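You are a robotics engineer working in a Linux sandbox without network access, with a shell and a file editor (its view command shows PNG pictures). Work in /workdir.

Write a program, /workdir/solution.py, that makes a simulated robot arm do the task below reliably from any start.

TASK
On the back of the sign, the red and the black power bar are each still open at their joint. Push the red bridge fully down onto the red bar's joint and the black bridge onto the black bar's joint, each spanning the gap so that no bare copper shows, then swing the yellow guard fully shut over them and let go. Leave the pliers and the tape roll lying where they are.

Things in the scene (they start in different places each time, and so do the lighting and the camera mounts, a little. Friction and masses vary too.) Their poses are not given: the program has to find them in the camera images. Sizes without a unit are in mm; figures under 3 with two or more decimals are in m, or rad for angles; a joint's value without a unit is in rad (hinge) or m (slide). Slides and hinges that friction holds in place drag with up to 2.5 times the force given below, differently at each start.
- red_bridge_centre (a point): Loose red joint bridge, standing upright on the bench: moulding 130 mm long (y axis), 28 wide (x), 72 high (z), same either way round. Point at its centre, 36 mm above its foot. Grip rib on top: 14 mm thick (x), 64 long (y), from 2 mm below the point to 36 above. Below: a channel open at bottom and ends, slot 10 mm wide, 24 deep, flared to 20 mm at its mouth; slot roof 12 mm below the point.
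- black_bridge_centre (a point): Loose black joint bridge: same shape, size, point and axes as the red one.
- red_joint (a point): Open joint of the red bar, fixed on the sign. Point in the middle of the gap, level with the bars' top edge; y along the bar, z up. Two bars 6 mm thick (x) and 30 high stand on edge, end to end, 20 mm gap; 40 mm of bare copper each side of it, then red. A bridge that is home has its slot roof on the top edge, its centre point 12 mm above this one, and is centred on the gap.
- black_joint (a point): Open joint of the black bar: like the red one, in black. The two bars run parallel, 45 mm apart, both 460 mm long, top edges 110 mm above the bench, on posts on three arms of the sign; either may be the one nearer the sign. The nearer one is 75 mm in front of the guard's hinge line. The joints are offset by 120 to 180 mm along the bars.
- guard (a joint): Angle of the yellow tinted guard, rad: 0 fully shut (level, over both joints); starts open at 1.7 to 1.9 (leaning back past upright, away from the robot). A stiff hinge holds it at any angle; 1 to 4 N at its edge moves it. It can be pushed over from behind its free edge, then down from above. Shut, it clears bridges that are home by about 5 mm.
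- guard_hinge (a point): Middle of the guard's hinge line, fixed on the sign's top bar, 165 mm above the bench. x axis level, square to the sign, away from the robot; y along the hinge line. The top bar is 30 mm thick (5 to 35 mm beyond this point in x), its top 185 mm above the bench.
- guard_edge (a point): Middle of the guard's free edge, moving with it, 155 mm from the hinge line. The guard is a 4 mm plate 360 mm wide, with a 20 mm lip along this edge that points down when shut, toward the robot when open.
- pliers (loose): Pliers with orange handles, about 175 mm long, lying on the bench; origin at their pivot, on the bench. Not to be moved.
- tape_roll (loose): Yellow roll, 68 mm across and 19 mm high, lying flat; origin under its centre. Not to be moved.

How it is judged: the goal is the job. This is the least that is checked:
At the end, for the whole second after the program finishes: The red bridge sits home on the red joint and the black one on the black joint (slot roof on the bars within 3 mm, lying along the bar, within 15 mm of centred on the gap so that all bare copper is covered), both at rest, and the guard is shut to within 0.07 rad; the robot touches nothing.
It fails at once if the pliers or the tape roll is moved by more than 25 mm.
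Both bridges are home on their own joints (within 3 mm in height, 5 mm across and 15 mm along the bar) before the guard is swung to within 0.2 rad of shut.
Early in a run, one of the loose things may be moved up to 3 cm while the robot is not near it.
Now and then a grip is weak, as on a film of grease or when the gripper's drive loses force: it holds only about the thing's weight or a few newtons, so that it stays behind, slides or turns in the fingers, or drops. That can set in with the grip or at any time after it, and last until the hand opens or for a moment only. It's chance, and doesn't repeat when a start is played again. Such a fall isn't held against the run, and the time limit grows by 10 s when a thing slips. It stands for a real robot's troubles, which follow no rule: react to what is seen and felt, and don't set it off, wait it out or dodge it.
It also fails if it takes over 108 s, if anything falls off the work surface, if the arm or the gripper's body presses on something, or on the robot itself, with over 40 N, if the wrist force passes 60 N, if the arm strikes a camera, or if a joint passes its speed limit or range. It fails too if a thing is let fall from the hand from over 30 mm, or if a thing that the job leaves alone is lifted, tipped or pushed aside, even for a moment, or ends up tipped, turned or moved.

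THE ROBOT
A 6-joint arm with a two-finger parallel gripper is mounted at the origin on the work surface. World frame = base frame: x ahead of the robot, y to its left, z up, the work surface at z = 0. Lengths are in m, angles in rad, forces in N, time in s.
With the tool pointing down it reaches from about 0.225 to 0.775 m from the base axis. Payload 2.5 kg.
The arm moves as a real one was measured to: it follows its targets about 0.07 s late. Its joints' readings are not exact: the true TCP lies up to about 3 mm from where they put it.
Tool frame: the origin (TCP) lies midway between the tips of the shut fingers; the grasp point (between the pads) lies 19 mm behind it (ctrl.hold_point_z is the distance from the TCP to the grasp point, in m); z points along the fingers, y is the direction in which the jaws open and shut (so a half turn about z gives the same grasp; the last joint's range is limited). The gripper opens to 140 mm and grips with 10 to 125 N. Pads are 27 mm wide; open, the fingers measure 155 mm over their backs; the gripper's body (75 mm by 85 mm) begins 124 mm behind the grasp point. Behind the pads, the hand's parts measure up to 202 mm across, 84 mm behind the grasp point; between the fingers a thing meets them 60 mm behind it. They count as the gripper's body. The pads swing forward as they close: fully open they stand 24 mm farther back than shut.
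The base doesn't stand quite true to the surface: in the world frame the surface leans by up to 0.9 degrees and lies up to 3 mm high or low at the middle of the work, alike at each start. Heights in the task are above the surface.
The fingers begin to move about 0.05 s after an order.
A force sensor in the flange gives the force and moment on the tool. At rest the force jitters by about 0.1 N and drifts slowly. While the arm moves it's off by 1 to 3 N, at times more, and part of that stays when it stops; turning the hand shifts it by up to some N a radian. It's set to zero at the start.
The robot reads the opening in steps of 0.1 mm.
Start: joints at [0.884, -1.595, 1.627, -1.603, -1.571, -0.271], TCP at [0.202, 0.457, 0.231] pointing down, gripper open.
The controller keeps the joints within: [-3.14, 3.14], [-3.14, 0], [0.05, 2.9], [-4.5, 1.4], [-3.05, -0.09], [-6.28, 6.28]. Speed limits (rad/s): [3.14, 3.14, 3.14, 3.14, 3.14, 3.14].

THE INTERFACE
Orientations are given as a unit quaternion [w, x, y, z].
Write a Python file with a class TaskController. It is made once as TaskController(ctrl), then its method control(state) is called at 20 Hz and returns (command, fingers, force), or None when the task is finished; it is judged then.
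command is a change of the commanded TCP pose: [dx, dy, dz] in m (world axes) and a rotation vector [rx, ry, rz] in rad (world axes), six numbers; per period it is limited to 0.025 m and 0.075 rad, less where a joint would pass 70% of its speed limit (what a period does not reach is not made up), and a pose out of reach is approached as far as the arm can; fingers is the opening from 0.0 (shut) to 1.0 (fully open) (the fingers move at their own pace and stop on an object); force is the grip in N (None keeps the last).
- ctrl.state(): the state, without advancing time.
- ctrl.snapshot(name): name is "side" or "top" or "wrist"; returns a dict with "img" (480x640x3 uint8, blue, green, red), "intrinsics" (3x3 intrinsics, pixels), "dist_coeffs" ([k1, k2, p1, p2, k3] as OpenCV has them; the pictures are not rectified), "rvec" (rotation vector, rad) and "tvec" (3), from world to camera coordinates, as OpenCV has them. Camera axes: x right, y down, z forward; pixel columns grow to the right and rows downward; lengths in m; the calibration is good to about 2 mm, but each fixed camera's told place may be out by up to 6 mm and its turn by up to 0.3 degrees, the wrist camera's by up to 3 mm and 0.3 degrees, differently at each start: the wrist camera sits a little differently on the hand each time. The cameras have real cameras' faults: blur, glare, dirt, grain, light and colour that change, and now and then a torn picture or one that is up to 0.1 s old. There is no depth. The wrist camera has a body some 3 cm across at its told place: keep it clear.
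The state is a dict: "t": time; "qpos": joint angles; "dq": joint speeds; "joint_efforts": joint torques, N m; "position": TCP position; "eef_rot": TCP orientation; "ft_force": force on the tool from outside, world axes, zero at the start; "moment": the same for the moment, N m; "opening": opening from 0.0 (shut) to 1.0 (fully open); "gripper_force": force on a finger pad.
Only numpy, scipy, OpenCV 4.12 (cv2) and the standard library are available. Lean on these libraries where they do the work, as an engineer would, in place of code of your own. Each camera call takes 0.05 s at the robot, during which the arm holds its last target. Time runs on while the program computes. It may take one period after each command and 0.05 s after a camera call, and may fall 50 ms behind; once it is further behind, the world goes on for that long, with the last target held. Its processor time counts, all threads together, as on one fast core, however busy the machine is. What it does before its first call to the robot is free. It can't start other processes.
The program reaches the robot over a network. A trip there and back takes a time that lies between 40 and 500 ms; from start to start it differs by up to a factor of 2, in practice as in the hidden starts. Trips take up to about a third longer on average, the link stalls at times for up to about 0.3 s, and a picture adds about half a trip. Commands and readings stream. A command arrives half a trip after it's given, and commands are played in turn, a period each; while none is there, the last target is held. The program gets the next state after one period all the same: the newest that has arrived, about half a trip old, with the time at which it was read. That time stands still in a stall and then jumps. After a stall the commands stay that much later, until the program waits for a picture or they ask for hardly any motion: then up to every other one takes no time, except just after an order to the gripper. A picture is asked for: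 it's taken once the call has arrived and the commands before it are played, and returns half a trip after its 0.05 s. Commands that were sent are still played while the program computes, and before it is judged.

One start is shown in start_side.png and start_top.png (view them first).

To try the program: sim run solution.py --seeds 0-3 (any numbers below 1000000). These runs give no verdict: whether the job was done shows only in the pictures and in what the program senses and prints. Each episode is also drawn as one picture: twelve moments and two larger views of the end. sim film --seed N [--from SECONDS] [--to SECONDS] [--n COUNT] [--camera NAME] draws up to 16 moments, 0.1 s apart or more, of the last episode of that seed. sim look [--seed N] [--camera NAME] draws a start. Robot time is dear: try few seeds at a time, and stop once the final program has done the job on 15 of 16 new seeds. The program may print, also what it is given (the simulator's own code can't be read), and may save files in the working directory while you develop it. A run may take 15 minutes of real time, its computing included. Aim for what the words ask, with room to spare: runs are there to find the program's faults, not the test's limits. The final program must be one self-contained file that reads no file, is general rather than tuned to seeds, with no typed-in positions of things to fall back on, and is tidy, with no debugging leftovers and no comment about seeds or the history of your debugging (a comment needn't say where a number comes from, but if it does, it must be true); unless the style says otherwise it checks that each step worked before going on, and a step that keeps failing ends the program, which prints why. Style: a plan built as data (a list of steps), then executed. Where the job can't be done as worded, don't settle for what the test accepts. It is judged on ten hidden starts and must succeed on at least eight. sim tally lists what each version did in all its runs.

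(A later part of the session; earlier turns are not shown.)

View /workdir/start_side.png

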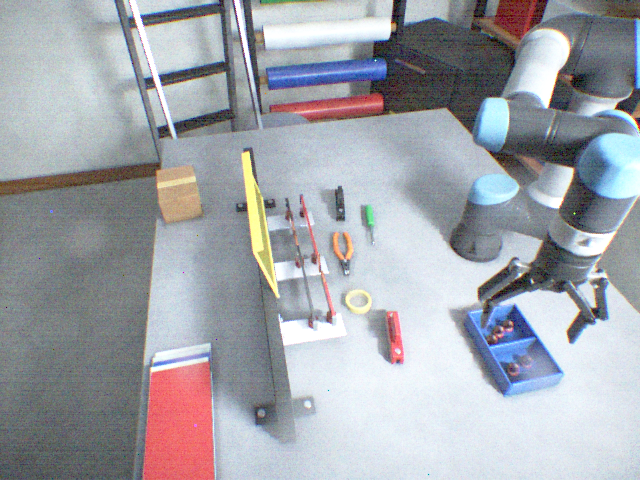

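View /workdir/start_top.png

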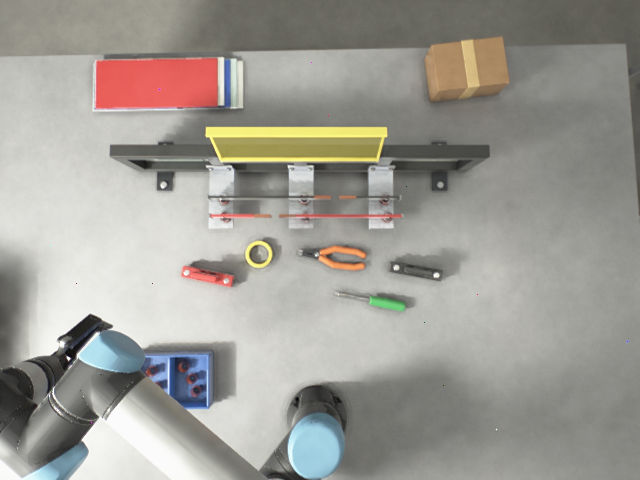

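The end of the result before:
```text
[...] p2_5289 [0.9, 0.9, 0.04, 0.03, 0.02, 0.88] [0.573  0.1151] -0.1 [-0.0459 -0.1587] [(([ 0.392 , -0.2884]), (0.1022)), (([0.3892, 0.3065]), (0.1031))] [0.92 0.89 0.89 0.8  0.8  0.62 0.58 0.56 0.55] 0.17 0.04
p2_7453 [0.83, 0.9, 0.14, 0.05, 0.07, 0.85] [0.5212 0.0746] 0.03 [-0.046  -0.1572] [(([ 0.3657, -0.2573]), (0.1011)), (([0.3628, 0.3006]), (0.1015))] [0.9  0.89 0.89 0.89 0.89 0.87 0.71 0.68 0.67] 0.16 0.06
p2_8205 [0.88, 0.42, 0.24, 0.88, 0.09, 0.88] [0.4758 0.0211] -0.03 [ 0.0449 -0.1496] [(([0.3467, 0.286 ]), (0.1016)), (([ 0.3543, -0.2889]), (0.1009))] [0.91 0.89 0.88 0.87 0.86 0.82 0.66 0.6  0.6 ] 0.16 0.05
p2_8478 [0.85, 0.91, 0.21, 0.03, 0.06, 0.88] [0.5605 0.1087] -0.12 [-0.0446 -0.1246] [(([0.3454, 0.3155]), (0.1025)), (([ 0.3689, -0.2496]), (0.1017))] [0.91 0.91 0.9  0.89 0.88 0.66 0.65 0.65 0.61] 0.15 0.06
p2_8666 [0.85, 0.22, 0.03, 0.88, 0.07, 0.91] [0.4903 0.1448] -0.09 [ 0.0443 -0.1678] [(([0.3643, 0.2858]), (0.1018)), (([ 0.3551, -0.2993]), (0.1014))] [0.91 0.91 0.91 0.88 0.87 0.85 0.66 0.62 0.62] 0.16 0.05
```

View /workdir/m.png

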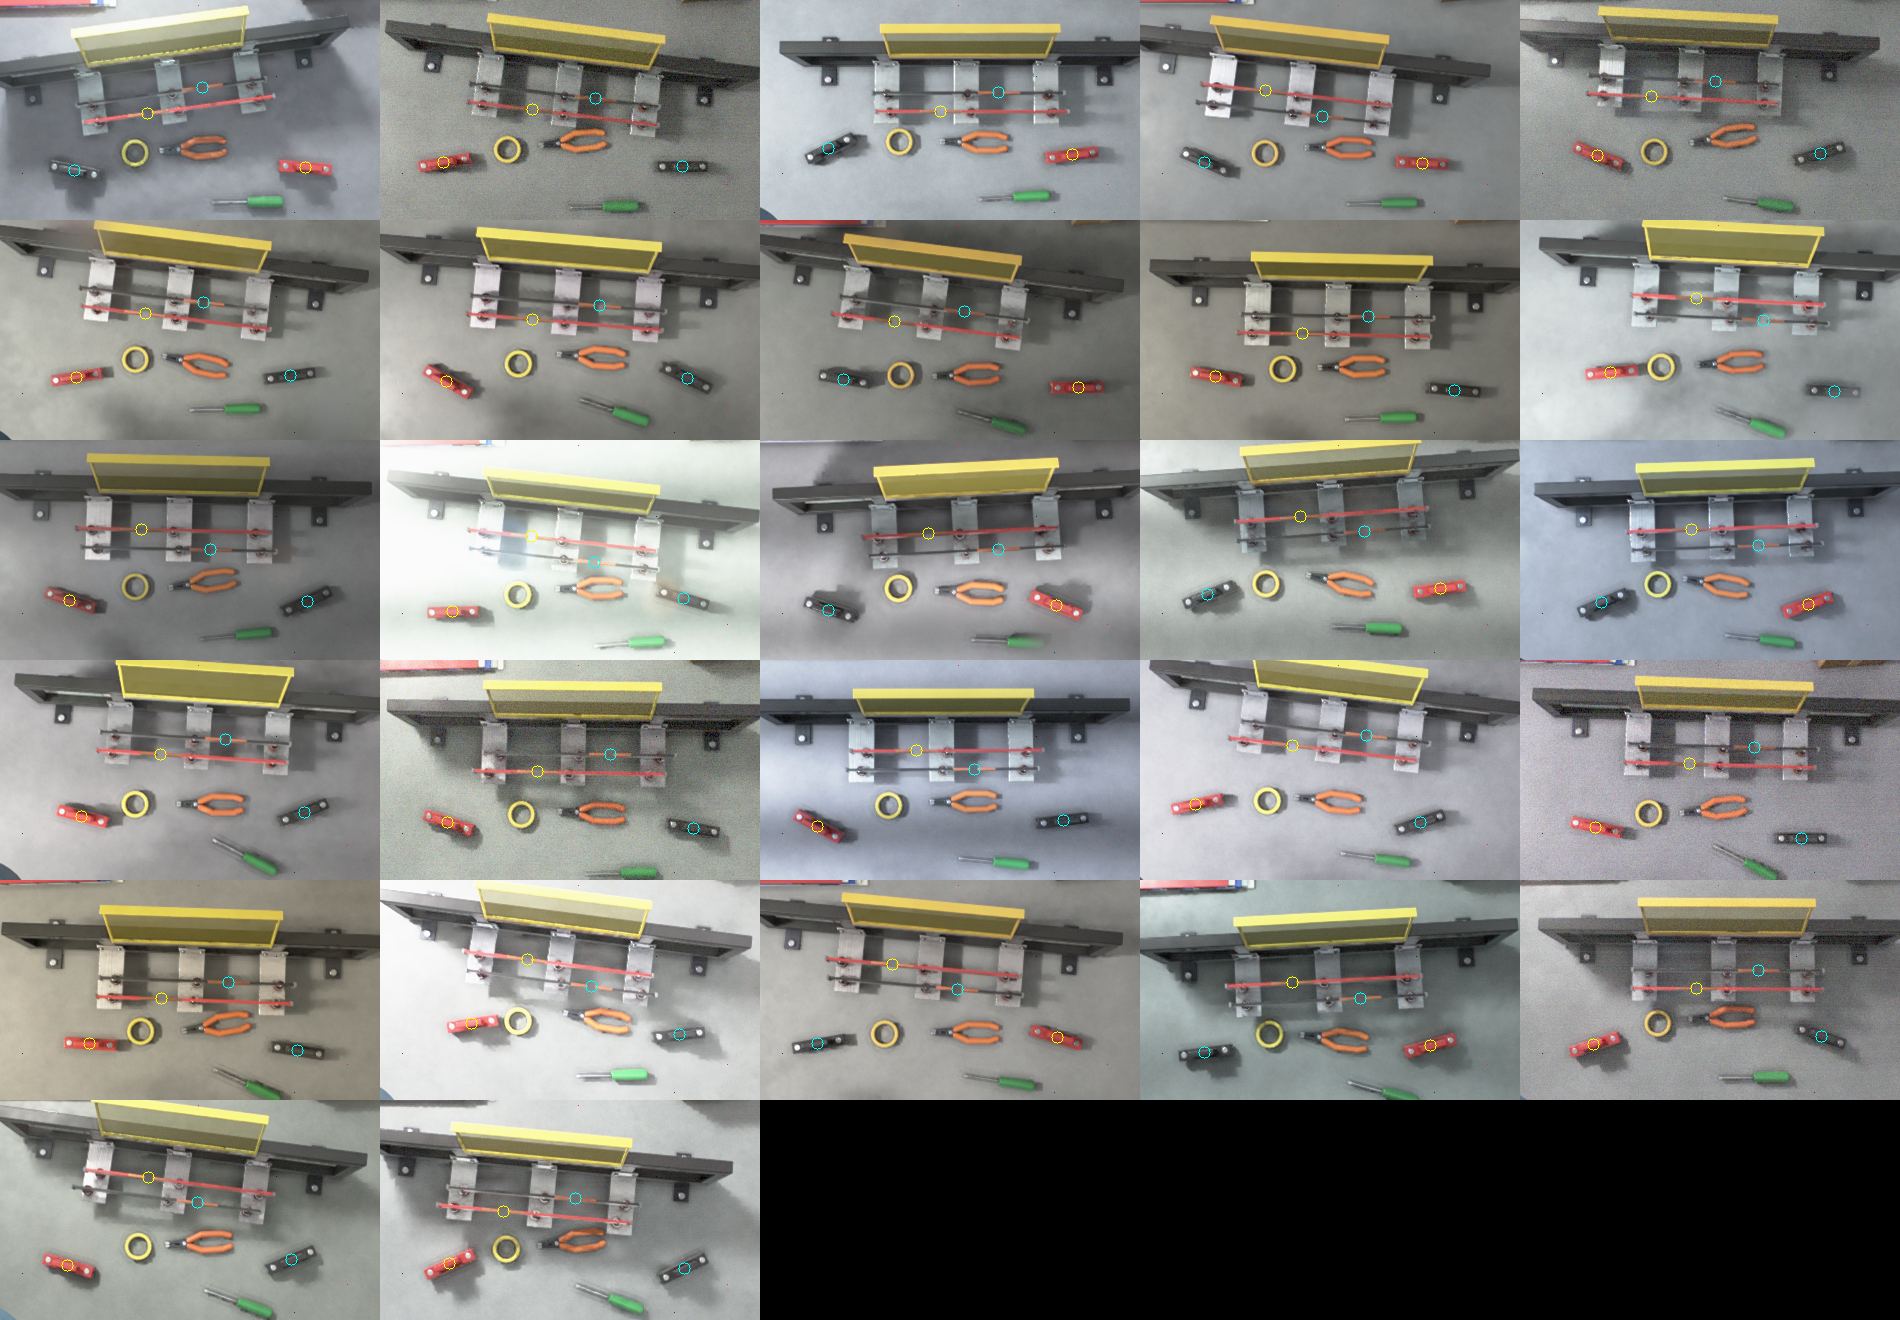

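```bash
cd /workdir; cat > part2.py <<'E'


# ---------------------------------------------------------------- motion

PERIOD = 0.05
FULL_OPENING = 0.140
TOOL_DOWN = Rotation.from_matrix([[0, 1, 0], [1, 0, 0], [0, 0, -1]])


def pointing_down(yaw, lean=0.0):
    """Tool down with the jaws along a frame's x axis; `lean` swings the fingertips toward its +x."""
    return Rotation.from_euler("ZY", [yaw, -lean]) * TOOL_DOWN


class Arm:
    """Motion primitives.  Each is a generator that yields one pose change per period."""

    def __init__(self, ctrl):
        self.ctrl = ctrl
        self.state = ctrl.state()
        self.target = self.position
        self.attitude = self.rotation
        self.jaws = FULL_OPENING

    @property
    def position(self):
        return np.array(self.state["position"], float)

    @property
    def rotation(self):
        return Rotation.from_quat(self.state["eef_rot"], scalar_first=True)

    @property
    def force(self):
        return np.array(self.state["ft_force"], float)

    @property
    def opening(self):
        return self.state["opening"] * FULL_OPENING

    def step(self, target, attitude=None):
        attitude = self.attitude if attitude is None else attitude
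        change = np.r_[target - self.target, (attitude * self.attitude.inv()).as_rotvec()]
        self.target, self.attitude = np.array(target), attitude
        return change

    def wait(self, seconds):
        for _ in range(round(seconds / PERIOD)):
            yield np.zeros(6)

    def move(self, goal, attitude=None, speed=0.3, turn_rate=1.0):
        start, first = self.target, self.attitude
        turn = np.zeros(3) if attitude is None else (attitude * first.inv()).as_rotvec()
        distance = np.linalg.norm(goal - start)
        duration = max(1.5 * distance / speed, 1.5 * np.linalg.norm(turn) / turn_rate, np.sqrt(6 * distance / 1.5), PERIOD)
        for u in np.linspace(0, 1, int(np.ceil(duration / PERIOD)) + 1)[1:]:
            share = u * u * (3 - 2 * u)
            yield self.step(start + share * (goal - start), Rotation.from_rotvec(share * turn) * first)

    def settle(self):
        for _ in range(30):
            yield np.zeros(6)
            if np.linalg.norm(self.position - self.target) < 0.0005 and np.abs(self.state["dq"]).max() < 0.02:
                return

    def look(self, camera):
        return Picture(self.ctrl.snapshot(camera))


class TaskController:
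    def __init__(self, ctrl):
        self.arm = Arm(ctrl)
        self.run = self.go()

    def go(self):
        arm=self.arm
        top=arm.look('top'); J=find_joints(top)
        V=PlanView(top,Frame(np.array([.4,0,SCREW_HEIGHT])),.2,.5,.0015)
        B={c:find_upright_bridge(top,c,V,lambda p:J['red'].local(p)[0]<0.03)[0] for c in J}
        arm.jaws=0.04
        for c in J:
            yield from arm.move(J[c].at(0,-.065,.07),pointing_down(J[c].yaw)); yield from arm.settle()
            for i in range(2):
                n=measure_joint(arm.look('wrist'),c,J[c]); print(c,J[c].local(n.origin),n.yaw-J[c].yaw)
            J[c]=n
        print(J,J['red'].local(J['black'].origin))
        for c in J:
            b=B[c]
            yield from arm.move(b.at(0,-.065,.14),pointing_down(b.yaw)); yield from arm.settle()
            P=arm.look('wrist'); b,sp=find_upright_bridge(P,c,PlanView(P,b,.07,.11,.0005))
            print(c,b,sp,P.eye+(b.origin-P.eye)*SCREW_SPACING/sp)
            yield from arm.move(b.at(0,0,.06),pointing_down(b.yaw))
            yield from arm.move(b.at(0,0,.005)); yield from arm.settle()
            arm.jaws=0
            yield from arm.wait(1.2)
            yield from arm.move(b.at(0,0,.145)); yield from arm.settle()
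            j=J[c]
            yield from arm.move(j.at(0,0,.06),pointing_down(j.yaw)); yield from arm.settle()
            P=arm.look('wrist'); F=Frame(arm.position,j.yaw).moved(0,.051,-.005); V=PlanView(P,F,.02,.025,.0004)
            s=find_screws(V)[0]; off=F.local(V.point(*s[1])); print('inhand',s[0],off)
            yield from arm.move(j.at(-off[0],-off[1],.045)); yield from arm.settle()
            f0=arm.force
            while arm.force[2]-f0[2]<20 and arm.target[2]>.11:
                yield arm.step(arm.target-UP*(.0005 if arm.target[2]>.136 and arm.force[2]-f0[2]<3 else .00015))
            yield from arm.wait(.4); print('seat',arm.state['t'],arm.position,arm.target,arm.force-f0)
            arm.look('side')
            arm.jaws=.04
            yield from arm.wait(.7)
            yield from arm.move(arm.target+UP*.05)
            yield from arm.move(j.at(0,-.065,.11)); yield from arm.settle()
            P=arm.look('wrist'); b,sp=find_upright_bridge(P,c,PlanView(P,j.moved(z=.013),.04,.11,.0005))
            print('placed',sp,j.local(P.eye+(b.origin-P.eye)*SCREW_SPACING/sp),b.yaw-j.yaw)
        H=Frame((J['red'].origin+J['black'].origin)/2,(J['red'].yaw+J['black'].yaw)/2).moved(.0975,0,.055)
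        arm.jaws=0
        yield from arm.move(H.at(-.1,0,.185),pointing_down(H.yaw,.25))
        yield from arm.move(H.at(.08,0,.185))
        yield from arm.move(H.at(.08,0,.125))
        yield from arm.move(H.at(.012,0,.13),speed=.08)
        for th in np.r_[np.arange(np.pi/2,.12,-.025),np.arange(.12,-.1,-.002)]:
            yield arm.step(H.at(-.13*np.cos(th)+.0075+.002*np.sin(th),0,.13*np.sin(th)+.002*np.cos(th)),pointing_down(H.yaw,.25*max(th,0)/1.57))
            if th<.12 and arm.force[2]>22: break
        yield from arm.wait(.4); print('guard',arm.state['t'],th,H.local(arm.position),arm.force)
        yield from arm.move(arm.target+UP*.1); yield from arm.settle(); arm.look('wrist'); arm.look('side'); arm.look('top')

    def control(self, state):
        self.arm.state = state
        change = next(self.run, None)
        return None if change is None else (change, self.arm.jaws / FULL_OPENING, 50)
E
cat > log.py <<'E'

import pickle as _pk, traceback as _tb
np.set_printoptions(precision=4,suppress=True,linewidth=200)
_TC=TaskController
class _C:
    def __init__(s,c): s.c=c; s.shots=[]; s.hold_point_z=c.hold_point_z
    def state(s): return s.c.state()
    def snapshot(s,n):
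        d=s.c.snapshot(n); s.shots.append(dict(d,name=n,st=s.c.state())); return d
class TaskController(_TC):
    def __init__(s,c):
        s._c=_C(c); s._l=[]; super().__init__(s._c)
    def _dump(s):
        k=int(abs(s._c.shots[0]['tvec'][0])*1e6)
        _pk.dump((s._c.shots,s._l),open(f'data/r_{k}.pkl','wb')); return k
    def control(s,st):
        try: r=super().control(st)
        except Exception: print(_tb.format_exc()); r=None
        s._l.append(np.r_[st['t'],st['position'],s.arm.target,st['ft_force'],st['moment'],st['opening']*140,st['gripper_force']])
        if len(s._l)==20: print('key',s._dump())
        if r is None or np.linalg.norm(st['ft_force'])>40: s._dump()
        return r
E
cat part1.py part2.py log.py > dev.py; time sim run dev.py --seeds 1-2
```

```text
seed 1: ran (46.85 s, 0.23 s of it while the program computed)
  peaks (forces smoothed over 0.04 s; joint_speed as a share of its limit): {'wrist_N': 29.33, 'joint_speed': 0.32}
  printed:
    key 13481
    red [ 0.0047 -0.0121  0.    ] 0.017453292519943292
    red [ 0.0047 -0.0121  0.    ] 0.017453292519943292
    black [ 0.005  -0.0129  0.    ] 0.017453292519943292
    black [ 0.005  -0.0129  0.    ] 0.017453292519943292
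    {'red': Frame(origin=array([0.4916, 0.0849, 0.11  ]), yaw=np.float64(0.13962634015954636)), 'black': Frame(origin=array([ 0.5521, -0.0476,  0.11  ]), yaw=np.float64(0.13962634015954636))} [ 0.0415 -0.1396  0.    ]
    red Frame(origin=array([ 0.3433, -0.3258,  0.037 ]), yaw=np.float64(-0.07400967252473545)) 0.1012779421706557 [ 0.3432 -0.3261  0.0344]
    inhand 0.88966566 [-0.0017  0.0011  0.    ]
    seat 20.0583 [0.4944 0.084  0.1303] [0.4934 0.084  0.1283] [-6.5984 -0.0147 30.8012]
    placed 0.10204740745719344 [-0.0003 -0.0013  0.0131] 0.00211801094697181
    black Frame(origin=array([0.3581, 0.2802, 0.037 ]), yaw=np.float64(-0.1958008526239654)) 0.10228098611298353 [0.3581 0.2802 0.038 ]
    inhand 0.6574716 [-0.0095  0.0083  0.    ]
    seat 42.7417 [ 0.5627 -0.0545  0.1101] [ 0.5626 -0.0545  0.1099] [-0.9468  0.8284  3.9485]
    Traceback (most recent call last):
      File "/workdir/dev.py", line 357, in control
        try: r=super().control(st)
               ~~~~~~~~~~~~~~~^^^^
      File "/workdir/dev.py", line 339, in control
        change = next(self.run, None)
      File "/workdir/dev.py", line 323, in go
        P=arm.look('wrist'); b,sp=find_upright_bridge(P,c,PlanView(P,j.moved(z=.013),.04,.11,.0005))
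                             ^^^^
    TypeError: cannot unpack non-iterable NoneType object
seed 2: ran (53.45 s, 0.21 s of it while the program computed)
  peaks (forces smoothed over 0.04 s; joint_speed as a share of its limit): {'wrist_N': 49.02, 'joint_speed': 0.28}
  printed:
    key 18249
    red [-0.0025 -0.0049  0.    ] 0.017453292519943292
    red [-0.0025 -0.0049  0.    ] 0.017453292519943292
    black [-0.0022 -0.0051  0.    ] 0.017453292519943292
    black [-0.0022 -0.005   0.    ] 0.017453292519943292
    {'red': Frame(origin=array([0.4953, 0.069 , 0.11  ]), yaw=np.float64(-0.08726646259971649)), 'black': Frame(origin=array([ 0.524 , -0.0832,  0.11  ]), yaw=np.float64(-0.08726646259971649))} [ 0.0419 -0.1492  0.    ]
    red Frame(origin=array([0.368 , 0.2913, 0.037 ]), yaw=np.float64(0.20716437550601174)) 0.10226419452896482 [0.368  0.2913 0.0379]
    inhand 0.84806013 [0.0005 0.0009 0.    ]
    seat 20.1667 [0.4956 0.0681 0.1267] [0.4947 0.0682 0.1247] [-8.7829  0.7813 32.8881]
    placed 0.09794199906659583 [-0.0102  0.0023 -0.0003] -0.209043176540593
    black Frame(origin=array([ 0.3725, -0.2865,  0.037 ]), yaw=np.float64(0.03245746547383854)) 0.10136486186071388 [ 0.3725 -0.2864  0.0347]
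    inhand 0.89984554 [0.0006 0.0016 0.    ]
    seat 37.025 [ 0.524  -0.085   0.1293] [ 0.5233 -0.0847  0.1273] [-7.4409  2.2782 29.5681]
    placed 0.10164104703184869 [-0.0001 -0.0012  0.0119] -0.0036169943276714855
    guard 50.3 -0.024000000000000132 [-0.122   0.0001  0.0016] [-16.4215   5.9987  45.7044]
seed 1 drawn, picture: /workdir/pics/film_30_1.png
seed 2 drawn, picture: /workdir/pics/film_30_2.png
2 run

real	0m42.515s
user	0m0.017s
sys	0m0.009s
```

```bash
cd /workdir; cat > show.py <<'E'
import cv2,numpy as np,pickle,sys
T=[]
for a in sys.argv[1:]:
    k,*ix=a.split(':')
    S,L=pickle.load(open(f'data/r_{k}.pkl','rb'))
    for i in (eval(f'[{ix[0]}]') if ix else range(len(S))):
        im=S[i]['img'].copy(); cv2.putText(im,f"{k}:{i} t={S[i]['st']['t']:.1f}",(5,20),0,.6,(0,255,0),2); T.append(im)
n=3 if len(T)<13 else 4
T+=[T[0]*0]*(-len(T)%n)
M=np.vstack([np.hstack(T[i:i+n]) for i in range(0,len(T),n)])
cv2.imwrite('m.png',M if n==3 else cv2.resize(M,None,fx=.7,fy=.7,interpolation=cv2.INTER_AREA))
E
cat > tr.py <<'E'
import numpy as np,pickle,sys
S,L=pickle.load(open(f'data/r_{sys.argv[1]}.pkl','rb')); L=np.array(L)
a,b,n=map(float,sys.argv[2:5])
for r in L[(L[:,0]>=a)&(L[:,0]<=b)][::int(n)]:
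    print('%.2f p %.1f %.1f %.1f c %.1f %.1f %.1f F %.1f %.1f %.1f M %.2f %.2f %.2f o %.1f g %.1f'%(r[0],*r[1:7]*1e3,*r[7:]))
E
python3 show.py 13481:1,3,6,8,9,10,11,12 18249:6,7,8,13; python3 tr.py 13481 9 21 4; echo; python3 tr.py 13481 24 32 4; python3 tr.py 18249 46 51 3
```

View /workdir/m.png

View /workdir/pics/film_30_2.png

```text
9.03 p 343.4 -326.0 91.3 c 343.3 -325.8 43.5 F 2.0 1.4 1.1 M -0.03 -0.00 -0.00 o 40.0 g 0.0
9.27 p 343.3 -325.8 57.2 c 343.3 -325.8 42.0 F 1.5 2.6 -1.1 M -0.03 0.00 -0.01 o 40.0 g 0.0
9.47 p 343.1 -325.6 41.9 c 343.3 -325.8 42.0 F 2.0 1.7 -0.2 M -0.00 0.00 -0.03 o 40.0 g 0.0
9.67 p 343.3 -325.8 42.0 c 343.3 -325.8 42.0 F 2.0 1.9 0.3 M -0.02 0.00 -0.03 o 40.0 g 0.0
9.85 p 343.3 -325.8 42.0 c 343.3 -325.8 42.0 F 1.7 1.9 0.5 M -0.01 0.00 -0.02 o 23.9 g 0.0
10.07 p 343.4 -326.0 42.2 c 343.3 -325.8 42.0 F 1.6 2.0 2.2 M -0.01 -0.02 -0.01 o 12.0 g 49.4
10.25 p 343.4 -326.0 42.2 c 343.3 -325.8 42.0 F 1.6 1.6 2.3 M -0.01 -0.03 -0.02 o 12.0 g 49.4
10.47 p 343.4 -326.0 42.2 c 343.3 -325.8 42.0 F 1.6 1.7 2.3 M -0.03 -0.01 -0.01 o 12.0 g 49.4
10.66 p 343.4 -326.0 42.2 c 343.3 -325.8 42.0 F 1.6 2.0 2.7 M -0.01 -0.04 -0.02 o 12.0 g 49.4
10.86 p 343.4 -326.0 42.2 c 343.3 -325.8 66.6 F 1.8 1.8 2.4 M -0.01 -0.02 -0.01 o 12.0 g 49.4
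11.05 p 343.0 -325.4 45.2 c 343.3 -325.8 119.0 F 1.5 2.2 -3.3 M -0.02 -0.01 -0.02 o 12.0 g 48.9
11.27 p 343.1 -325.6 85.5 c 343.3 -325.8 167.4 F 2.2 2.0 -3.1 M -0.03 -0.01 -0.01 o 12.0 g 48.9
11.46 p 343.3 -325.9 137.7 c 343.3 -325.8 182.0 F 2.1 1.8 -1.5 M -0.01 0.01 -0.02 o 12.0 g 48.9
11.64 p 343.4 -326.1 175.1 c 343.3 -325.8 182.0 F 1.7 1.2 -0.7 M -0.04 0.02 -0.02 o 12.0 g 48.9
11.87 p 343.3 -325.8 181.9 c 344.2 -323.4 181.9 F 1.6 1.7 -2.8 M -0.05 0.01 -0.02 o 12.0 g 48.9
12.07 p 343.3 -325.7 181.9 c 350.8 -305.0 181.4 F 1.7 1.3 -2.9 M -0.09 0.03 -0.02 o 12.0 g 48.9
12.26 p 345.8 -318.5 181.6 c 362.8 -271.8 180.4 F 1.1 1.3 -1.6 M -0.15 0.04 -0.01 o 12.0 g 48.9
12.47 p 355.0 -293.3 180.9 c 378.8 -227.6 179.1 F 1.3 1.6 -0.8 M -0.12 0.04 -0.02 o 12.0 g 48.9
12.66 p 368.1 -257.2 179.8 c 397.4 -175.9 177.6 F 1.2 1.1 -0.7 M -0.09 0.03 -0.02 o 12.0 g 48.9
12.87 p 385.9 -207.8 178.4 c 417.4 -120.5 176.0 F 2.3 1.7 -2.3 M -0.06 0.01 -0.01 o 12.0 g 48.9
13.03 p 402.0 -163.5 177.2 c 437.4 -65.1 174.4 F 1.5 2.0 -0.7 M -0.02 -0.01 -0.03 o 12.0 g 48.9
13.27 p 425.4 -98.6 175.2 c 456.1 -13.4 172.9 F 3.2 3.3 -1.7 M -0.00 -0.03 -0.04 o 12.0 g 48.9
13.46 p 444.2 -46.4 173.7 c 472.1 30.9 171.6 F 2.1 1.9 -1.4 M 0.04 -0.02 -0.02 o 12.0 g 48.9
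13.67 p 462.7 4.9 172.2 c 484.0 64.0 170.6 F 3.7 3.3 -1.9 M 0.07 -0.04 -0.04 o 12.0 g 48.9
13.86 p 476.6 43.8 171.1 c 490.7 82.4 170.1 F 2.5 3.6 -3.2 M 0.09 -0.05 -0.02 o 12.0 g 48.9
14.06 p 486.8 72.2 170.2 c 491.6 84.9 170.0 F 2.7 3.7 -1.7 M 0.14 -0.07 -0.03 o 12.0 g 48.9
14.25 p 491.2 84.3 169.9 c 491.6 84.9 170.0 F 2.8 3.3 -1.1 M 0.10 -0.06 -0.04 o 12.0 g 48.9
14.81 p 491.5 84.9 169.8 c 493.2 84.1 156.6 F 2.1 2.7 -2.2 M -0.00 -0.02 -0.03 o 12.0 g 48.9
14.99 p 492.2 84.6 166.0 c 493.4 84.0 155.0 F 2.4 2.7 -0.1 M 0.01 -0.02 -0.04 o 12.0 g 48.9
15.21 p 493.1 84.1 154.7 c 493.4 84.0 154.5 F 2.2 2.6 -1.8 M 0.01 -0.03 -0.03 o 12.0 g 48.9
15.38 p 493.3 84.0 154.8 c 493.4 84.0 152.5 F 2.3 2.8 -1.7 M 0.00 -0.01 -0.03 o 12.0 g 48.9
15.61 p 493.3 84.1 153.4 c 493.4 84.0 150.5 F 2.2 2.9 -2.0 M -0.01 -0.01 -0.03 o 12.0 g 48.9
15.79 p 493.3 84.0 152.0 c 493.4 84.0 148.5 F 2.1 3.1 -1.8 M -0.01 -0.02 -0.03 o 12.0 g 48.9
16.00 p 493.3 84.0 149.9 c 493.4 84.0 146.5 F 1.6 2.7 -1.6 M 0.01 -0.02 -0.02 o 12.0 g 48.9
16.20 p 493.3 84.1 147.9 c 493.4 84.0 144.5 F 1.3 2.9 -1.3 M 0.01 -0.02 -0.03 o 12.0 g 48.9
16.40 p 493.3 84.0 145.9 c 493.4 84.0 142.5 F 2.1 2.7 -1.4 M 0.00 -0.02 -0.02 o 12.0 g 48.9
16.61 p 493.3 84.1 143.8 c 493.4 84.0 140.5 F 2.0 3.2 -1.2 M 0.01 -0.01 -0.01 o 12.0 g 48.9
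16.80 p 493.3 84.0 141.9 c 493.4 84.0 138.5 F 1.8 2.9 -1.1 M 0.00 -0.02 -0.02 o 12.0 g 48.9
16.99 p 493.3 84.1 140.0 c 493.4 84.0 136.5 F 1.8 2.9 -1.2 M 0.01 -0.03 -0.02 o 12.0 g 48.9
17.20 p 493.3 84.0 137.9 c 493.4 84.0 135.5 F 2.2 3.6 -1.4 M 0.00 -0.03 -0.03 o 12.0 g 48.9
17.39 p 493.3 84.0 136.0 c 493.4 84.0 134.9 F 2.6 3.0 -1.9 M 0.01 -0.01 -0.04 o 12.0 g 48.9
17.60 p 493.3 84.0 135.3 c 493.4 84.0 134.3 F 2.6 3.2 -1.1 M 0.01 -0.01 -0.04 o 12.0 g 48.9
17.80 p 493.3 84.1 134.7 c 493.4 84.0 133.7 F 2.0 3.7 -1.4 M 0.01 -0.02 -0.04 o 12.0 g 48.9
18.00 p 493.3 84.0 134.1 c 493.4 84.0 133.1 F 2.3 3.8 -1.0 M 0.01 -0.02 -0.03 o 12.0 g 48.9
18.21 p 493.3 84.1 133.4 c 493.4 84.0 132.5 F 2.2 3.4 -1.4 M 0.02 -0.03 -0.03 o 12.0 g 48.9
18.40 p 493.3 84.0 132.9 c 493.4 84.0 131.9 F 2.6 3.1 -1.2 M 0.02 -0.02 -0.03 o 12.0 g 48.9
18.61 p 493.3 84.0 132.2 c 493.4 84.0 131.3 F 2.3 3.3 -1.3 M 0.00 -0.02 -0.04 o 12.0 g 48.9
18.80 p 493.3 84.0 131.7 c 493.4 84.0 130.7 F 2.5 2.8 -1.5 M -0.00 -0.02 -0.02 o 12.0 g 48.9
19.01 p 493.3 84.1 131.0 c 493.4 84.0 130.1 F 2.5 2.4 -1.0 M 0.00 -0.04 -0.04 o 12.0 g 48.9
19.19 p 493.4 84.0 130.6 c 493.4 84.0 129.5 F 1.9 2.1 2.3 M 0.03 0.23 -0.00 o 12.0 g 49.2
19.41 p 493.7 84.0 130.5 c 493.4 84.0 128.9 F 0.4 2.4 10.4 M 0.18 0.88 -0.02 o 12.0 g 50.2
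19.57 p 493.9 84.0 130.4 c 493.4 84.0 128.3 F -1.0 2.5 16.5 M 0.22 1.37 -0.03 o 12.0 g 50.9
19.80 p 494.2 84.0 130.3 c 493.4 84.0 128.3 F -3.1 2.2 24.9 M 0.28 2.03 -0.00 o 12.0 g 51.8
20.01 p 494.4 84.0 130.3 c 493.4 84.0 128.3 F -4.2 2.6 28.8 M 0.29 2.36 -0.01 o 12.0 g 52.2
20.52 p 494.4 84.0 130.3 c 493.4 84.0 128.3 F -4.0 2.4 28.7 M 0.29 2.34 -0.00 o 12.0 g 52.2
20.73 p 493.4 84.0 128.5 c 493.4 84.0 128.3 F 2.0 1.9 0.9 M 0.03 -0.02 -0.03 o 39.4 g 0.0
20.93 p 493.4 84.0 128.3 c 493.4 84.0 128.3 F 2.2 2.0 1.0 M 0.00 -0.02 -0.04 o 40.0 g 0.0

24.01 p 369.0 187.3 185.1 c 339.5 224.5 177.2 F 1.5 2.8 0.1 M 0.06 0.05 -0.01 o 40.0 g 0.0
24.21 p 346.2 216.0 179.0 c 338.9 225.3 177.0 F 0.9 1.4 -0.0 M 0.10 0.08 -0.02 o 40.0 g 0.0
24.40 p 338.8 225.3 177.0 c 338.9 225.3 177.0 F 1.3 1.5 -0.5 M 0.03 0.03 -0.01 o 40.0 g 0.0
24.94 p 338.9 225.3 177.0 c 343.2 237.7 158.9 F 1.4 1.3 -0.2 M -0.01 -0.00 -0.00 o 40.0 g 0.0
25.12 p 340.4 229.1 171.7 c 351.8 262.1 123.4 F 1.5 0.5 1.9 M -0.08 0.02 -0.01 o 40.0 g 0.0
25.34 p 348.2 251.2 139.5 c 357.8 279.3 98.3 F 0.9 1.0 0.2 M 0.00 -0.00 0.01 o 40.0 g 0.0
25.54 p 355.3 272.1 108.8 c 358.1 280.2 85.1 F 1.4 0.9 -1.7 M 0.05 -0.01 -0.01 o 40.0 g 0.0
25.74 p 358.1 280.2 94.9 c 358.1 280.2 53.9 F 1.8 0.9 1.3 M 0.04 -0.03 -0.02 o 40.0 g 0.0
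25.94 p 358.3 280.3 70.4 c 358.1 280.2 42.0 F 2.1 1.0 1.0 M 0.00 -0.01 -0.02 o 40.0 g 0.0
26.14 p 357.8 280.1 44.3 c 358.1 280.2 42.0 F 0.6 0.8 -1.5 M -0.01 0.00 -0.00 o 40.0 g 0.0
26.34 p 358.1 280.2 41.9 c 358.1 280.2 42.0 F 1.7 2.1 0.3 M 0.00 -0.00 -0.01 o 40.0 g 0.0
26.54 p 358.1 280.2 42.0 c 358.1 280.2 42.0 F 1.5 1.9 -0.2 M -0.00 -0.02 -0.01 o 28.1 g 0.0
26.73 p 358.4 280.3 42.3 c 358.1 280.2 42.0 F 1.0 1.6 4.4 M -0.02 0.07 -0.01 o 12.3 g 50.0
26.93 p 358.4 280.3 42.3 c 358.1 280.2 42.0 F 1.1 1.5 4.3 M 0.01 0.05 -0.00 o 12.3 g 50.0
27.14 p 358.3 280.3 42.1 c 358.1 280.2 42.0 F 1.4 2.0 1.9 M 0.12 -0.08 -0.01 o 13.3 g 20.5
27.34 p 358.3 280.3 42.1 c 358.1 280.2 42.0 F 1.7 2.1 2.2 M 0.10 -0.08 0.00 o 13.3 g 20.5
27.54 p 358.3 280.3 42.1 c 358.1 280.2 56.6 F 1.9 2.0 2.0 M 0.09 -0.09 0.00 o 13.3 g 20.5
27.74 p 357.9 280.1 43.2 c 358.1 280.2 105.0 F 1.0 1.5 -2.6 M 0.00 -0.06 -0.00 o 13.3 g 19.7
27.93 p 357.8 280.1 69.3 c 358.1 280.2 157.4 F 0.1 1.3 -1.6 M 0.02 0.07 0.01 o 13.2 g 11.0
28.13 p 358.3 280.3 124.4 c 358.1 280.2 182.0 F 2.3 2.3 0.5 M -0.01 0.02 -0.00 o 0.0 g 0.0
28.32 p 358.5 280.4 167.7 c 358.1 280.2 182.0 F 1.7 0.7 0.6 M -0.01 -0.00 -0.01 o 0.0 g 0.0
28.53 p 358.3 280.3 182.2 c 358.5 279.6 182.0 F 1.1 1.0 -0.1 M -0.00 0.01 -0.00 o 0.0 g 0.0
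28.73 p 358.2 280.2 182.0 c 366.9 265.4 181.5 F 0.9 1.1 -0.6 M -0.01 -0.00 -0.01 o 0.0 g 0.0
28.93 p 360.4 276.3 181.9 c 384.4 235.9 180.4 F 0.7 2.7 -0.3 M 0.09 0.07 -0.01 o 0.0 g 0.0
29.14 p 372.9 255.3 181.1 c 408.4 195.2 178.9 F 1.3 2.5 -0.1 M 0.09 0.05 -0.01 o 0.0 g 0.0
29.35 p 394.3 219.3 179.8 c 436.6 147.7 177.1 F 1.6 2.3 0.0 M 0.06 0.02 -0.02 o 0.0 g 0.0
29.53 p 418.1 179.1 178.3 c 466.3 97.4 175.3 F 2.2 2.0 -0.7 M 0.02 0.01 -0.02 o 0.0 g 0.0
29.74 p 448.3 128.1 176.5 c 495.1 48.8 173.5 F 1.2 3.2 0.0 M -0.00 0.00 -0.01 o 0.0 g 0.0
29.94 p 477.9 78.1 174.6 c 520.4 6.0 172.0 F 2.1 3.2 0.0 M -0.01 -0.02 -0.01 o 0.0 g 0.0
30.12 p 503.4 34.9 173.0 c 539.7 -26.7 170.8 F 2.5 3.8 -0.0 M -0.03 -0.04 -0.01 o 0.0 g 0.0
30.34 p 528.8 -8.1 171.4 c 550.6 -45.1 170.1 F 3.3 2.6 -0.2 M -0.07 -0.04 -0.03 o 0.0 g 0.0
30.52 p 544.0 -33.9 170.4 c 552.1 -47.6 170.0 F 2.4 2.4 -0.2 M -0.07 -0.05 -0.03 o 0.0 g 0.0
30.74 p 551.8 -47.3 169.9 c 552.1 -47.6 170.0 F 2.3 3.6 -0.3 M -0.08 -0.05 -0.03 o 0.0 g 0.0
31.30 p 552.1 -47.6 170.0 c 559.9 -52.7 158.9 F 2.5 3.6 0.0 M 0.00 -0.01 -0.02 o 0.0 g 0.0
31.50 p 556.1 -50.1 164.8 c 562.6 -54.5 155.0 F 1.4 3.1 1.2 M 0.02 0.01 -0.02 o 0.0 g 0.0
31.70 p 562.3 -54.3 155.1 c 562.6 -54.5 155.0 F 1.9 3.2 -0.3 M -0.03 -0.05 -0.02 o 0.0 g 0.0
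31.88 p 562.6 -54.5 155.0 c 562.6 -54.5 153.0 F 1.4 3.5 -0.1 M 0.01 -0.00 -0.02 o 0.0 g 0.0
46.01 p 497.6 -5.8 220.9 c 488.3 -5.2 195.4 F 2.5 1.5 1.4 M 0.51 -0.53 0.02 o -0.0 g 1.0
46.16 p 493.7 -5.5 211.9 c 486.4 -5.1 185.9 F 2.1 1.5 2.7 M 0.54 -0.49 0.03 o -0.0 g 1.0
46.31 p 490.5 -5.2 202.7 c 485.9 -5.0 182.3 F 1.8 1.9 1.1 M 0.55 -0.42 0.01 o -0.0 g 1.0
46.43 p 488.4 -5.0 194.9 c 485.8 -5.0 181.5 F 1.0 1.1 2.4 M 0.53 -0.41 0.02 o -0.0 g 0.9
46.61 p 486.4 -4.9 184.0 c 485.7 -5.0 180.7 F 1.3 1.1 0.2 M 0.32 -0.54 0.01 o -0.0 g 0.9
46.76 p 486.1 -4.9 182.0 c 485.6 -5.0 180.0 F 0.9 2.0 1.9 M 0.38 -0.36 0.00 o -0.0 g 0.9
46.91 p 486.0 -4.9 181.3 c 485.5 -5.0 179.2 F 1.4 1.5 2.1 M 0.39 -0.37 0.01 o -0.0 g 0.9
47.05 p 485.9 -4.9 180.5 c 485.4 -5.0 178.4 F 1.9 1.3 2.5 M 0.41 -0.38 -0.00 o -0.0 g 0.9
47.21 p 485.8 -4.9 179.7 c 485.4 -5.0 177.6 F 1.0 1.9 1.5 M 0.42 -0.38 0.00 o -0.0 g 0.9
47.35 p 485.7 -4.8 179.0 c 485.3 -5.0 176.9 F 1.4 1.0 1.9 M 0.44 -0.39 -0.00 o -0.0 g 0.9
47.51 p 485.6 -4.8 178.2 c 485.2 -5.0 176.1 F 1.1 1.3 2.2 M 0.45 -0.39 -0.01 o -0.0 g 0.9
47.66 p 485.6 -4.8 177.4 c 485.2 -5.0 175.3 F 1.5 1.5 1.7 M 0.45 -0.39 -0.02 o -0.0 g 0.9
47.81 p 485.5 -4.8 176.6 c 485.1 -5.0 174.5 F 1.4 1.3 2.2 M 0.45 -0.41 -0.02 o -0.0 g 0.9
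47.93 p 485.4 -4.8 176.0 c 485.0 -4.9 173.8 F 1.6 2.4 2.2 M 0.46 -0.41 0.00 o -0.0 g 0.9
48.11 p 485.4 -4.8 175.1 c 485.0 -4.9 173.0 F 2.2 1.9 2.2 M 0.48 -0.41 0.00 o -0.0 g 0.9
48.26 p 485.3 -4.8 174.3 c 484.9 -4.9 172.2 F 2.1 1.9 1.8 M 0.50 -0.41 0.00 o -0.0 g 0.9
48.41 p 485.3 -4.8 173.5 c 484.9 -4.9 171.4 F 2.5 1.9 2.1 M 0.49 -0.42 -0.01 o -0.0 g 0.9
48.56 p 485.2 -4.8 172.7 c 484.9 -4.9 170.6 F 2.0 1.6 2.6 M 0.52 -0.43 -0.01 o -0.0 g 0.9
48.71 p 485.2 -4.8 171.9 c 484.8 -4.9 169.9 F 2.1 1.8 2.2 M 0.52 -0.43 -0.01 o -0.0 g 0.9
48.85 p 485.1 -4.8 171.2 c 484.8 -4.9 169.1 F 1.7 2.2 2.1 M 0.54 -0.45 -0.01 o -0.0 g 0.9
49.01 p 485.1 -4.8 170.4 c 484.8 -4.9 168.3 F 1.5 2.1 2.4 M 0.47 -0.40 -0.01 o -0.0 g 0.9
49.15 p 485.1 -4.8 169.6 c 484.8 -4.9 167.5 F 1.9 2.4 2.0 M 0.48 -0.40 0.00 o -0.0 g 0.9
49.30 p 485.0 -4.8 168.9 c 484.8 -4.9 166.7 F 1.8 2.3 1.8 M 0.51 -0.42 -0.00 o -0.0 g 0.9
49.45 p 485.0 -4.8 168.1 c 484.7 -4.9 166.0 F 1.7 1.7 1.2 M 0.46 -0.35 -0.01 o -0.0 g 1.0
49.60 p 485.0 -4.8 167.3 c 484.7 -4.9 165.2 F 1.5 1.9 2.0 M 0.44 -0.29 0.00 o 0.0 g 1.0
49.74 p 485.1 -4.8 167.0 c 484.7 -4.9 164.4 F -3.1 3.2 13.8 M 0.84 1.14 0.02 o 0.0 g 6.8
49.90 p 485.2 -4.8 166.9 c 484.8 -4.9 163.9 F -7.7 4.2 25.4 M 1.21 2.78 0.03 o 0.0 g 12.5
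50.05 p 485.2 -4.8 166.7 c 484.8 -4.9 163.9 F -12.2 4.9 36.2 M 1.58 4.37 0.03 o 0.0 g 18.1
50.21 p 485.3 -4.8 166.5 c 484.8 -4.9 163.9 F -16.8 6.0 46.7 M 1.91 5.90 0.02 o 0.0 g 23.2
50.36 p 485.3 -4.8 166.6 c 484.8 -4.9 170.3 F -16.7 6.1 45.8 M 1.88 5.83 0.03 o 0.0 g 22.8
50.50 p 485.2 -4.8 166.6 c 484.8 -4.9 196.9 F -14.5 5.6 39.6 M 1.70 5.15 0.03 o 0.0 g 19.8
50.66 p 484.4 -4.8 175.8 c 484.8 -4.9 230.9 F 0.7 -0.3 -2.6 M -0.02 0.03 -0.00 o 0.0 g 0.0
50.81 p 484.7 -4.9 205.1 c 484.8 -4.9 257.5 F 0.3 0.1 -1.1 M -0.02 0.02 -0.01 o 0.0 g 0.0
50.93 p 484.9 -5.0 233.3 c 484.8 -4.9 263.9 F 0.9 -0.4 -0.3 M -0.02 0.00 0.02 o 0.0 g 0.0
```

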